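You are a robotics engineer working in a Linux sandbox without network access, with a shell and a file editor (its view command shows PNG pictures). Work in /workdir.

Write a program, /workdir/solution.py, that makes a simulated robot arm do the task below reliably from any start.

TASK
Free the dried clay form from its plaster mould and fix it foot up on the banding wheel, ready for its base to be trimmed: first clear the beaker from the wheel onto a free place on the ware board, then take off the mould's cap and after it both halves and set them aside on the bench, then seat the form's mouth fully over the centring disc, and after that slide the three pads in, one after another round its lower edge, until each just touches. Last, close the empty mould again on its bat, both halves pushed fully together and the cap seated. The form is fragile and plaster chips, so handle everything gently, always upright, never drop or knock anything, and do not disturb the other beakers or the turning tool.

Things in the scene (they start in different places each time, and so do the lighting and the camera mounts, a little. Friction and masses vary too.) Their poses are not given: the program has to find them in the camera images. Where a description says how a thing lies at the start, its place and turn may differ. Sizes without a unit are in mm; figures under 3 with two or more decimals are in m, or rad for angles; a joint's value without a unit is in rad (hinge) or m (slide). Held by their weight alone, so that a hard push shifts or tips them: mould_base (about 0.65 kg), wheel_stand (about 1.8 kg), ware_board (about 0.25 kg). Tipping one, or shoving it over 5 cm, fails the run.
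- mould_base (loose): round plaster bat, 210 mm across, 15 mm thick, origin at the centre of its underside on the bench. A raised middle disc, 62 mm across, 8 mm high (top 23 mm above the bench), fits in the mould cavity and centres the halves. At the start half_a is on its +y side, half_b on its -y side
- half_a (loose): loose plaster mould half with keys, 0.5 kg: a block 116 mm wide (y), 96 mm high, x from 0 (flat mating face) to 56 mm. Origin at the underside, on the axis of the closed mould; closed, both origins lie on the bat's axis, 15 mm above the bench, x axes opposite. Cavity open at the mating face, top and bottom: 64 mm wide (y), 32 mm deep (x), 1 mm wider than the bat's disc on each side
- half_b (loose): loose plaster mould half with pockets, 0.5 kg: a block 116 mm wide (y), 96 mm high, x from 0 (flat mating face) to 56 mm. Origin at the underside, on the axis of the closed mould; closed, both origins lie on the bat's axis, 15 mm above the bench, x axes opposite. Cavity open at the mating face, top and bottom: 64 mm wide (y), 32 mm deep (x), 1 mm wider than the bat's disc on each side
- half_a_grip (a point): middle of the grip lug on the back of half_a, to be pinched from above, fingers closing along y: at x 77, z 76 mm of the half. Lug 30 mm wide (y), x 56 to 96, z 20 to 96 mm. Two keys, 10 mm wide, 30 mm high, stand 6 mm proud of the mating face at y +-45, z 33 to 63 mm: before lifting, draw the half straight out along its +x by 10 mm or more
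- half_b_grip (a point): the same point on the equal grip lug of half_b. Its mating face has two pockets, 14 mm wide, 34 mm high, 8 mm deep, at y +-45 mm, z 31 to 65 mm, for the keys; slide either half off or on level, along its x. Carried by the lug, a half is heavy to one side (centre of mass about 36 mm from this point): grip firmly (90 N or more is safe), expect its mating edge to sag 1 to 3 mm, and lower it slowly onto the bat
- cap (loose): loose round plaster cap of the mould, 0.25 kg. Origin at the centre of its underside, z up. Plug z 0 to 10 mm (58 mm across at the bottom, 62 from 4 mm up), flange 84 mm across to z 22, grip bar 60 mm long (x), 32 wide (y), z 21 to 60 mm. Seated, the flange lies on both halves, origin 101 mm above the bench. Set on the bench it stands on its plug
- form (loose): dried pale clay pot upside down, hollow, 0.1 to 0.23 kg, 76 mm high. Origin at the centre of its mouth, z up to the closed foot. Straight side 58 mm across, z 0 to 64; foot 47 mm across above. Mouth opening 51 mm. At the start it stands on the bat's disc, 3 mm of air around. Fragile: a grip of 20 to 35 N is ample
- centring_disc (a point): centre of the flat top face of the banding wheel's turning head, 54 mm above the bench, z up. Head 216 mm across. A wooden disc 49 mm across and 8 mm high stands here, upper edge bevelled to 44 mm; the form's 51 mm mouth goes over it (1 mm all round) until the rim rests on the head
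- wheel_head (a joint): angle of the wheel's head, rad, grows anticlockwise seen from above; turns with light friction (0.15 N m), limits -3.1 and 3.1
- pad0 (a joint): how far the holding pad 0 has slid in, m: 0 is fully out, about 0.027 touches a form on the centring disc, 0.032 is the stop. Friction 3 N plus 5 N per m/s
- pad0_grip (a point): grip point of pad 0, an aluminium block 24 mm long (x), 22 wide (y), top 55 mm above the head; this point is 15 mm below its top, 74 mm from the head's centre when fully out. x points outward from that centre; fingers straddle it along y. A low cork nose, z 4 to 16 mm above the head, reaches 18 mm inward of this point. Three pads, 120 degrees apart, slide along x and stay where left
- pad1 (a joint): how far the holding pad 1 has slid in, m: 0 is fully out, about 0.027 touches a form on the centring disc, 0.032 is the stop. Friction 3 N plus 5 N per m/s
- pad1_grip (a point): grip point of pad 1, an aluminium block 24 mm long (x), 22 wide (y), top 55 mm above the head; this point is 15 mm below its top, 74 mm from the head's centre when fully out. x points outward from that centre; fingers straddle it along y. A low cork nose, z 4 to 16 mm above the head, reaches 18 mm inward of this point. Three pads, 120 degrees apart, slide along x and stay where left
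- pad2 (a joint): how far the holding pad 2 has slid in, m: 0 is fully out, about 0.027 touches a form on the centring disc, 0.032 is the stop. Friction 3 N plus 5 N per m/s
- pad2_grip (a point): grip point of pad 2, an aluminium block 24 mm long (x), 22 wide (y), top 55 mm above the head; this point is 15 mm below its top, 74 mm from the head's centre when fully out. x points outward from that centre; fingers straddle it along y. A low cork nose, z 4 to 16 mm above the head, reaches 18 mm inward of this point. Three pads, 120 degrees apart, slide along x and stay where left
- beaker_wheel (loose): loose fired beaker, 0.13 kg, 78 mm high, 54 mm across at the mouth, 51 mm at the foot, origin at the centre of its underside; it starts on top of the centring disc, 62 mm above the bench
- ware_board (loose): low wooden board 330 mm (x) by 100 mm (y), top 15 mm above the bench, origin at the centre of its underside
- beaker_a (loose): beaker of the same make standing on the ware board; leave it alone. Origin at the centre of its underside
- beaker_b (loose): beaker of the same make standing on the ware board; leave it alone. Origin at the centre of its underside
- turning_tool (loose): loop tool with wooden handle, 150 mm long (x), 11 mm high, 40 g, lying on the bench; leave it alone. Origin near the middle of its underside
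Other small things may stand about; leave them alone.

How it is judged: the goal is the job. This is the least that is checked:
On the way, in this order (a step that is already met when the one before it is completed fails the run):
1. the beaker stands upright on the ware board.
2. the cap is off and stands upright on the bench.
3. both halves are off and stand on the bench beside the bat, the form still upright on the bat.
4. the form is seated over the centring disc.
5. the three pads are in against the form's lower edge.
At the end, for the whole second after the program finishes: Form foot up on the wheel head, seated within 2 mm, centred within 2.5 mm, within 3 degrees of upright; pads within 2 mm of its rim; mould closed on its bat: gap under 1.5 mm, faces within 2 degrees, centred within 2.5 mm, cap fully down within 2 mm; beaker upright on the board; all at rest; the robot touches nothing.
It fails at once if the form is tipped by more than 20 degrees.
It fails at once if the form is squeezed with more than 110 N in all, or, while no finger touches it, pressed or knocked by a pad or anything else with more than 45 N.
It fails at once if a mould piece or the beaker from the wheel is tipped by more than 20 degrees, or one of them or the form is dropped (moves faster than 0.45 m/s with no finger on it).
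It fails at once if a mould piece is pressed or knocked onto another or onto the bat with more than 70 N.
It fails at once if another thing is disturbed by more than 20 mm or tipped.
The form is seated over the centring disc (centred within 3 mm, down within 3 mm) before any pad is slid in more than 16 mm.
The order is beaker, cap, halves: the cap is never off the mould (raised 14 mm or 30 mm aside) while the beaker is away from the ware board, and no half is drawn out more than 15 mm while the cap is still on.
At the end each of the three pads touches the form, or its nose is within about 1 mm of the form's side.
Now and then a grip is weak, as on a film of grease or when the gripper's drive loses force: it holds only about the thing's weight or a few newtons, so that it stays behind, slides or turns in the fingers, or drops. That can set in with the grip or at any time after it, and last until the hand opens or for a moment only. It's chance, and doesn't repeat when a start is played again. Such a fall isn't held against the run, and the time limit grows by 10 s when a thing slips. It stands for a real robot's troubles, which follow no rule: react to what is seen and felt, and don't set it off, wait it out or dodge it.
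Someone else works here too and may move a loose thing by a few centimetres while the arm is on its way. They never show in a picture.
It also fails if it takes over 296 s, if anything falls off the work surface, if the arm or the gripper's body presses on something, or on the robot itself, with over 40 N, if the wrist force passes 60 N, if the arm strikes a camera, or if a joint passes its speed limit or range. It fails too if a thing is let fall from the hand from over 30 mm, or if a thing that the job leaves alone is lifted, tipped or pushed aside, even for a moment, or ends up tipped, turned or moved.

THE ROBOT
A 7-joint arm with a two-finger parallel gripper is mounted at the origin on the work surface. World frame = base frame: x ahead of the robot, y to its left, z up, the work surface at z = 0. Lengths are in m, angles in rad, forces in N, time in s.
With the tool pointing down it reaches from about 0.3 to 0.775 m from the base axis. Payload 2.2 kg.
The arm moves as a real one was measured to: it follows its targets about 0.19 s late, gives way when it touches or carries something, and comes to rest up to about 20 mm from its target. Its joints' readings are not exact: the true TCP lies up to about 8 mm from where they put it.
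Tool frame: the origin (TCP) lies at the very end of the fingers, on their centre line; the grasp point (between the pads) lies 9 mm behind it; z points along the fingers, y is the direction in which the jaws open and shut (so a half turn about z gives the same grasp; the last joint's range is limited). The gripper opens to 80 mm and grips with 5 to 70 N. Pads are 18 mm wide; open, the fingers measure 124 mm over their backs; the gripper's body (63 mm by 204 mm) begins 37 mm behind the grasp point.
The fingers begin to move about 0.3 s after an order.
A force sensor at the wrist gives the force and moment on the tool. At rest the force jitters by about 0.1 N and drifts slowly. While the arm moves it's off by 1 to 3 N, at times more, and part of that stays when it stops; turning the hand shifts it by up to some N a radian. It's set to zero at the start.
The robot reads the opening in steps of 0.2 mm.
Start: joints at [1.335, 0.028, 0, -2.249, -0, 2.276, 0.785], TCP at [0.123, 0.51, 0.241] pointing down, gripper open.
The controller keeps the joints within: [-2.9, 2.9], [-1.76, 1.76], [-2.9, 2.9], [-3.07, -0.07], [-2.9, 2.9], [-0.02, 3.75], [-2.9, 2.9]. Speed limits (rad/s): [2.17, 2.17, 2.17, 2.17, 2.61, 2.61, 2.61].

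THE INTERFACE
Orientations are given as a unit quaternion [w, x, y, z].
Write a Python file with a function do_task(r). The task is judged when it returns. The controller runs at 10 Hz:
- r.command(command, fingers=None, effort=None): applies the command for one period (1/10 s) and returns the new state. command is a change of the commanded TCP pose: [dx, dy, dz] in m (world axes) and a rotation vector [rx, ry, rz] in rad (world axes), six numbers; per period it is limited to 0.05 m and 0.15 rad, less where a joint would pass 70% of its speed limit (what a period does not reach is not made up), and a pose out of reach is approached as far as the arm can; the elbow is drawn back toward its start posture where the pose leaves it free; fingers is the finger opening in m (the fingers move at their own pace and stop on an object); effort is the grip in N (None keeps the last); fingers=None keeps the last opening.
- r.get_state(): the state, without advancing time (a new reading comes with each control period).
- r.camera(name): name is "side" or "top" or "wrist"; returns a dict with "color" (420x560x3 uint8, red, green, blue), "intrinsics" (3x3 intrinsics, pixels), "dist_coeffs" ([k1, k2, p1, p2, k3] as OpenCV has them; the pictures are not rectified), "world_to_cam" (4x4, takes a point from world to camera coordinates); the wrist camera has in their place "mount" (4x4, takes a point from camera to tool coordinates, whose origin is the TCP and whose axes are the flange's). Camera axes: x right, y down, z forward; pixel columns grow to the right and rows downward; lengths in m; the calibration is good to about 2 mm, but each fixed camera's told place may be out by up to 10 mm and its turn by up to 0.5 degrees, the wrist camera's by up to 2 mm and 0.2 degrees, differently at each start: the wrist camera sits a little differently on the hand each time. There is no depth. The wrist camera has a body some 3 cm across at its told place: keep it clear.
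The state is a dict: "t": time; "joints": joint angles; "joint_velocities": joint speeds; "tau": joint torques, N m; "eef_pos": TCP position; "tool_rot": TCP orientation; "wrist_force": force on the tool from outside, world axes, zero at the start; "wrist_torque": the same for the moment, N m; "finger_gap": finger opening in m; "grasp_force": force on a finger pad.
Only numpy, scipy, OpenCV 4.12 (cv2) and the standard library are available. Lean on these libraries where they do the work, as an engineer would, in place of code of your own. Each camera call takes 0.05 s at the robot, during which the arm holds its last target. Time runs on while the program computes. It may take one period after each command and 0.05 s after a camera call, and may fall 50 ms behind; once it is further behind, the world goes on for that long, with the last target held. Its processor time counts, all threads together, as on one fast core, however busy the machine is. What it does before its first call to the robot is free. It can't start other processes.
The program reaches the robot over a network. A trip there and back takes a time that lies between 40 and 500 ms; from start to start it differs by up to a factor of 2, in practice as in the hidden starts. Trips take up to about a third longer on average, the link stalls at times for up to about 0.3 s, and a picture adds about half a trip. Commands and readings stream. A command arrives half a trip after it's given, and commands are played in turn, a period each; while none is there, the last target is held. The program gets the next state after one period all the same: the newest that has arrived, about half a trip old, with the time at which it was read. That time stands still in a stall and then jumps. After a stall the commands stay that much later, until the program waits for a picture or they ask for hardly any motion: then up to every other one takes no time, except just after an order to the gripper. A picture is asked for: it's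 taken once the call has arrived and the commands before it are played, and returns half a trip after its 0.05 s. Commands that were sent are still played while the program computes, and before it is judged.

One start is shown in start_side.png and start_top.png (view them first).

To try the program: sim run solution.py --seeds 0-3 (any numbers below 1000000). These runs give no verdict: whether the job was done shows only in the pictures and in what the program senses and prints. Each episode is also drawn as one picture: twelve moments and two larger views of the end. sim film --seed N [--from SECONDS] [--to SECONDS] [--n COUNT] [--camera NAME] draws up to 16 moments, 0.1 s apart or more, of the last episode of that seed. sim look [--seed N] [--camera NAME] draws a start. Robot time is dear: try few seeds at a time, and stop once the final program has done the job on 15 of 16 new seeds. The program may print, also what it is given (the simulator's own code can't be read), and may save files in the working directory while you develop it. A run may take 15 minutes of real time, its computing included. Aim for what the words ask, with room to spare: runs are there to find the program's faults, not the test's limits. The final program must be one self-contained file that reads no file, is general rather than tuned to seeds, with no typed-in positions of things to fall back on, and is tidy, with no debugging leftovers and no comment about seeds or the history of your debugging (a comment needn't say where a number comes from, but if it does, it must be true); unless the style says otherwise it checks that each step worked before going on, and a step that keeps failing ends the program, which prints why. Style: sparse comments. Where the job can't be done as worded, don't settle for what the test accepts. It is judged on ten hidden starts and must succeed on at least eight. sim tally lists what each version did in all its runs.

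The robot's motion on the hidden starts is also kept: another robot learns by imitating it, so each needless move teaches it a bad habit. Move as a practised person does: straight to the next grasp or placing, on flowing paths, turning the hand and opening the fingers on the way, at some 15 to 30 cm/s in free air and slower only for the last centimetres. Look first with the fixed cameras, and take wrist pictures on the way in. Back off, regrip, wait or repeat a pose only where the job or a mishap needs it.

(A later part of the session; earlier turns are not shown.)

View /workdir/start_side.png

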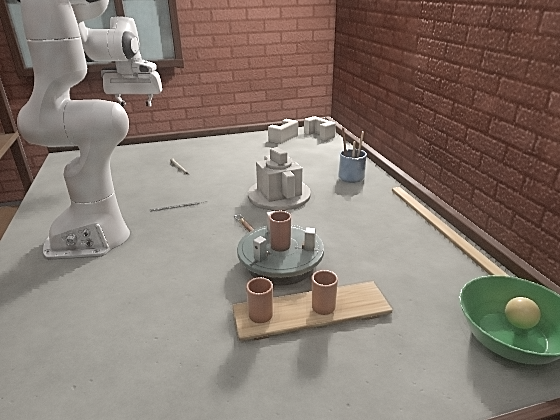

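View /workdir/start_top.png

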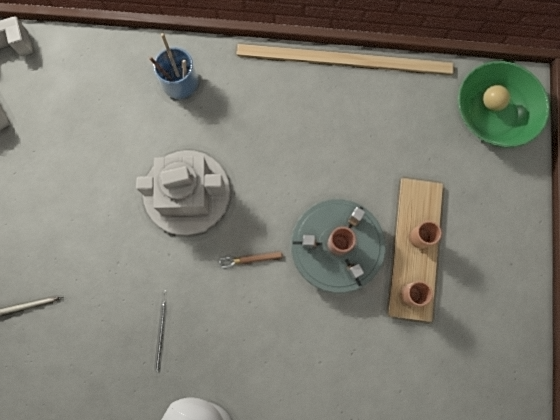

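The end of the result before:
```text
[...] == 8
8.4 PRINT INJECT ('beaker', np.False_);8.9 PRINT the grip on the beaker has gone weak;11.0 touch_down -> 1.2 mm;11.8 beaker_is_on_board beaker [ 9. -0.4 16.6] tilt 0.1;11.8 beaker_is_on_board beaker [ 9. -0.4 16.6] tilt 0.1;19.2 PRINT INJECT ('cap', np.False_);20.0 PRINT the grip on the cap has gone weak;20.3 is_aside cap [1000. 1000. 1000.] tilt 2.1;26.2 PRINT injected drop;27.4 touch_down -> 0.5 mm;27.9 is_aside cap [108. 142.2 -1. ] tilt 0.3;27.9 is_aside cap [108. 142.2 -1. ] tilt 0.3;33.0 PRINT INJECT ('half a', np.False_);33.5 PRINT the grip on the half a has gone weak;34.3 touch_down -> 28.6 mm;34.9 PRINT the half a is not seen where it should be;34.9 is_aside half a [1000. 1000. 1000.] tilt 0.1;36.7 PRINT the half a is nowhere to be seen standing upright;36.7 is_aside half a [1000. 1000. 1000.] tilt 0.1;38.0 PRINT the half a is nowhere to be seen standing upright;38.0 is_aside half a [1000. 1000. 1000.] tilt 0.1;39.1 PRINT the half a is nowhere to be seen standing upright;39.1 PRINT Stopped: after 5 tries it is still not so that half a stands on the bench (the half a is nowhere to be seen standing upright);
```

```bash
cd /workdir && python3 dev/show.py 7 ev 44 76; python3 dev/show.py 7 p 52 76; python3 dev/show.py 7 v 15 16 17 18; cp /tmp/m.png /tmp/m2.png; cp /tmp/p.png /tmp/p2.png; python3 dev/show.py 8 ev 18 40; python3 dev/show.py 8 p 30 38; sim film --seed 8 --from 32.6 --to 35.6 --n 12 --camera side
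```

View /tmp/p2.png

View /tmp/m2.png

```text
45.0 pick -> [0.6 0.0 -41.5 | 0.00 0.00 0.0] gap 58.4
45.0 PRINT INJECT shift wheel [-0.013  0.032]
49.0 VIEW 15 v=[ 3.  4.  1.  8.  0. -1.]
49.0   fit form 0.78 [478.7 -251.0 136.5 | -0.20 0.24 3.0] d=[-0.1 0.1 0.9 | -0.01 0.33 -0.0]
49.0   fit_from form 0.78 [478.7 -251.0 136.5 | -0.20 0.24 3.0] d=[-0.0 0.0 -0.0 | -0.00 0.00 -0.0]
49.0 measure_in_hand -> [0.5 0.1 -40.6 | 0.01 0.33 0.0] gap 58.4
49.0   find wheel 0.52 [492.1 -279.2 2.5 | 0.06 0.08 52.8] d=[13.8 -29.2 -0.0 | 0.05 0.09 -10.2]
49.0   fit wheel 0.63 [492.1 -279.2 2.5 | 0.07 0.10 52.8] d=[-0.0 0.0 -0.0 | 0.01 0.02 -0.0]
49.0   misread [0.77 0.19 0.  ]
50.7 VIEW 16 v=[  6.  -3.   1.  -0. -10.  -2.]
50.7   fit form 0.78 [490.8 -278.2 75.0 | 0.03 0.09 2.9] d=[0.1 -0.0 0.2 | 0.00 0.03 0.0]
50.7   fit_from form 0.78 [490.8 -278.2 75.0 | 0.03 0.08 2.9] d=[-0.0 -0.0 -0.0 | 0.00 -0.00 -0.0]
50.7 measure_in_hand -> [0.6 0.1 -40.4 | 0.01 0.36 0.0] gap 58.4
50.7   find wheel 0.49 [491.1 -279.0 2.5 | 0.01 0.05 52.9] d=[-1.1 0.2 0.0 | 0.01 0.05 0.2]
50.7   fit wheel 0.64 [491.0 -279.1 2.5 | 0.01 0.06 52.9] d=[-0.0 -0.0 0.0 | 0.00 0.01 0.0]
50.7   misread [0.77 0.18 0.  ]
52.2 touch_down -> 1.6 mm
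52.8 VIEW 17 v=[ 0. -3.  5. -5. -7.  0.]
52.8   find wheel 0.37 [491.7 -279.3 2.6 | -0.10 -0.19 53.0] d=[0.7 -0.2 0.1 | -0.10 -0.19 0.1]
52.8   fit wheel 0.61 [491.8 -279.3 2.6 | -0.12 -0.23 53.0] d=[0.0 -0.0 0.0 | -0.02 -0.04 0.0]
52.8   misread [0.77 0.23 0.  ]
52.8   fit_from form 0.76 [491.7 -279.0 58.0 | 0.17 0.35 3.1] d=[-0.7 -0.0 -0.3 | 0.28 0.58 0.0]
52.8 CHECK form_is_seated form [ 0.2  0.1 55.4] tilt 0.4
56.5 CHECK pad 1 from 3.0: short -1.6 lat 1.3 z 1.7
60.7 CHECK pad 0 from 1.4: short 1.0 lat 1.4 z -0.5
65.7 CHECK pad 2 from 1.7: short -9.1 lat -1.4 z -0.8
65.7 PRINT pad 2 is not felt against the form
67.7 VIEW 18 v=[-0.  0.  0.  0. -1. -3.]
67.7   find wheel 0.55 [482.2 -273.3 2.6 | -0.08 -0.04 50.7] d=[-9.5 5.9 0.0 | -0.08 -0.04 -2.4]
67.7   fit wheel 0.72 [482.2 -273.3 2.6 | -0.10 -0.04 50.7] d=[0.0 -0.0 0.0 | -0.01 -0.01 -0.0]
67.7   misread [0.78 0.25 0.  ]
70.1 CHECK pad 2 from 1.7: short 4.7 lat 0.9 z -1.7
70.1 PRINT pad 2 is not felt against the form
72.0 VIEW 19 v=[-0.  0. -1.  2.  1. -3.]
72.0   find wheel 0.54 [482.4 -272.8 2.7 | -0.07 -0.04 50.7] d=[0.2 0.5 0.0 | -0.07 -0.04 0.0]
72.0   fit wheel 0.72 [482.4 -272.8 2.7 | -0.08 -0.05 50.7] d=[0.0 -0.0 0.0 | -0.02 -0.01 -0.0]
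72.0   misread [0.79 0.26 0.  ]
74.4 CHECK pad 2 from -0.2: short 6.8 lat 0.6 z -1.7
74.4 PRINT pad 2 is not felt against the form
19.2 PRINT INJECT ('cap', np.False_)
20.0 PRINT the grip on the cap has gone weak
20.3 VIEW 6 v=[ 0. -1. -1. -5. -1.  1.]
20.3   fit cap 0.42 [353.4 164.8 2.0 | -0.40 -0.57 106.4] d=[-0.3 -0.2 -1.0 | -0.38 -0.12 0.0]
20.3   fit_from cap 0.64 [354.3 161.6 3.2 | 1.95 0.14 106.5] d=[0.9 -3.2 1.3 | 2.36 0.71 0.0]
20.3 measure_in_hand -> [-3.4 0.3 -34.6 | 0.01 -2.07 0.0] gap 49.9
20.3 CHECK is_aside cap [1000. 1000. 1000.] tilt 2.1
22.2 VIEW 7 v=[ 4.  3. -7. -6. 21. -6.]
22.2   find cap 0.84 [355.4 155.4 -0.3 | -0.86 -1.10 106.7] d=[4.6 -4.8 -2.5 | -0.86 -1.09 0.4]
22.2   find cap 0.83 [355.3 155.9 0.8 | -0.43 -1.17 106.6] d=[4.5 -4.4 -19.4 | -0.43 -1.17 0.3]
22.2   find cap 0.41 [359.3 175.4 64.0 | 1.25 -2.92 106.6] d=[8.5 15.2 4.8 | 1.24 -2.92 0.3]
22.2   find cap 0.32 [435.3 161.3 107.4 | -0.14 -0.76 132.4] d=[84.5 1.1 2.2 | -0.31 -0.72 26.1]
24.4 VIEW 8 v=[ 18.   9.   4.  10. -20.   8.]
24.4   find cap 0.82 [354.8 159.3 0.6 | -0.10 0.11 104.8] d=[-0.6 3.8 0.9 | -0.10 0.11 -1.9]
24.4   fit cap 0.82 [354.8 159.3 0.7 | -0.12 0.14 104.7] d=[-0.0 0.0 0.1 | -0.02 0.02 -0.1]
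24.4   fit_from cap 0.82 [354.8 159.3 0.7 | -0.14 0.16 104.7] d=[-0.0 -0.0 0.0 | -0.02 0.02 -0.0]
25.9 pick -> [0.4 0.0 -35.1 | 0.00 0.00 0.0] gap 31.7
26.2 PRINT injected drop
26.6 VIEW 9 v=[ 0. -0.  3.  1. -3. -1.]
26.6   fit cap 0.75 [354.2 159.8 6.5 | 0.57 0.15 104.8] d=[-0.2 1.0 0.5 | 0.66 0.18 -0.0]
26.6   fit_from cap 0.77 [354.0 160.7 6.2 | 2.82 0.75 104.8] d=[-0.2 0.9 -0.3 | 2.26 0.60 -0.0]
26.6 measure_in_hand -> [1.3 -0.1 -34.5 | 0.00 -0.68 -0.0] gap 31.7
27.4 touch_down -> 0.5 mm
27.9 VIEW 10 v=[-2. -1. -1. -2.  4.  1.]
27.9   fit_from cap 0.70 [356.5 160.1 1.2 | 0.25 0.03 104.6] d=[1.3 0.7 0.5 | 0.25 0.03 -0.2]
27.9 CHECK is_aside cap [108.  142.2  -1. ] tilt 0.3
27.9 CHECK is_aside cap [108.  142.2  -1. ] tilt 0.3
29.9 VIEW 11 v=[ 2.  0.  1. -1.  2.  0.]
29.9   find bat+half a 0.66 [512.4 74.1 2.9 | 0.42 -0.32 98.1] d=[0.2 1.5 0.7 | 0.42 -0.32 0.3]
29.9   fit bat+half a 0.72 [512.4 74.1 2.8 | 0.49 -0.36 98.1] d=[0.0 0.0 -0.1 | 0.07 -0.04 -0.0]
29.9   misread [ 0.39  0.31 -1.8 ]
29.9   fit bat 0.79 [512.1 73.9 2.9 | 0.34 -0.26 98.1] d=[0.0 0.2 -0.0 | -0.00 0.00 -0.0]
29.9   fit half a 0.65 [511.9 72.9 18.0 | 0.02 -0.03 98.1] d=[-0.2 -0.7 0.1 | 0.02 -0.03 -0.1]
29.9   find half a 0.67 [512.1 73.1 18.2 | 0.06 -0.24 98.1] d=[0.2 0.1 0.2 | 0.06 -0.24 -0.0]
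29.9   fit half a 0.67 [512.2 73.1 18.2 | 0.07 -0.28 98.1] d=[0.1 0.0 0.0 | 0.01 -0.04 0.0]
31.7 pick -> [-74.4 0.0 -68.2 | 0.00 0.00 0.0] gap 29.7
33.0 PRINT INJECT ('half a', np.False_)
33.5 PRINT the grip on the half a has gone weak
33.7 VIEW 12 v=[ 0.  0.  0. -0. -2.  1.]
33.7   fit half a 0.16 [499.7 205.5 32.0 | 0.11 -0.26 98.2] d=[-0.0 0.3 -0.3 | 0.00 -0.00 0.0]
33.7   fit_from half a 0.32 [501.4 192.5 60.3 | -20.79 -3.26 98.1] d=[1.7 -13.0 28.4 | -20.91 -3.02 -0.1]
33.7 measure_in_hand -> [-74.4 0.0 -68.2 | 0.00 0.00 0.0] gap 30.0
34.3 touch_down -> 28.6 mm
34.9 VIEW 13 v=[ 0.  0.  1.  1. -2. -1.]
34.9   fit_from half a 0.16 [500.7 205.1 3.2 | 0.04 0.14 98.2] d=[1.0 -0.1 0.3 | 0.04 0.14 -0.0]
34.9   find half a 0.30 [480.1 154.3 2.9 | -0.02 -0.09 113.6] d=[-20.6 -50.8 -0.3 | -0.03 -0.09 15.4]
34.9   fit half a 0.33 [480.1 154.5 2.9 | -0.02 -0.12 113.6] d=[-0.0 0.2 -0.0 | -0.00 -0.02 -0.0]
34.9 PRINT the half a is not seen where it should be
34.9 CHECK is_aside half a [1000. 1000. 1000.] tilt 0.1
36.7 VIEW 14 v=[ 1.  0.  2.  1.  0. -1.]
36.7   find half a 0.35 [492.4 237.8 7.5 | -2.60 -3.05 97.8] d=[-8.3 32.7 4.5 | -2.59 -3.06 -0.4]
36.7   find half a 0.27 [466.1 164.5 21.1 | 1.77 0.35 102.5] d=[-34.6 -40.6 0.2 | 1.79 0.28 4.2]
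36.7   find half a 0.26 [516.5 141.8 62.1 | 0.28 -1.04 105.9] d=[15.7 -63.3 2.2 | 0.21 -1.06 7.7]
36.7 PRINT the half a is nowhere to be seen standing upright
36.7 CHECK is_aside half a [1000. 1000. 1000.] tilt 0.1
38.0 VIEW 15 v=[ 6.  1. -1. -1.  2. -1.]
38.0   find half a 0.21 [514.0 92.4 -3.1 | 4.06 0.95 86.5] d=[13.3 -112.7 -6.0 | 3.95 1.36 -11.6]
38.0   find half a 0.27 [465.8 161.8 21.4 | 0.52 0.02 102.3] d=[-34.9 -43.3 0.4 | 0.52 0.00 4.0]
38.0   find half a 0.33 [513.2 141.4 53.3 | 1.58 -1.12 99.0] d=[12.4 -63.7 -6.6 | 1.58 -1.13 0.7]
38.0 PRINT the half a is nowhere to be seen standing upright
38.0 CHECK is_aside half a [1000. 1000. 1000.] tilt 0.1
39.1 VIEW 16 v=[ 0. -0.  0.  1. -2. -2.]
39.1   find half a 0.32 [493.6 237.8 8.7 | -2.66 -3.78 97.8] d=[-7.2 32.7 5.7 | -2.64 -3.80 -0.4]
39.1   find half a 0.24 [531.7 96.5 17.5 | 0.11 -0.86 100.8] d=[30.9 -108.6 -3.5 | 0.09 -0.86 2.5]
39.1   find half a 0.28 [517.5 138.6 56.5 | 0.64 -0.12 104.5] d=[16.8 -66.5 -3.4 | 0.63 -0.16 6.3]
39.1 PRINT the half a is nowhere to be seen standing upright
39.1 PRINT Stopped: after 5 tries it is still not so that half a stands on the bench (the half a is nowhere to be seen standing upright)
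picture: /workdir/pics/part_0_8.png
```

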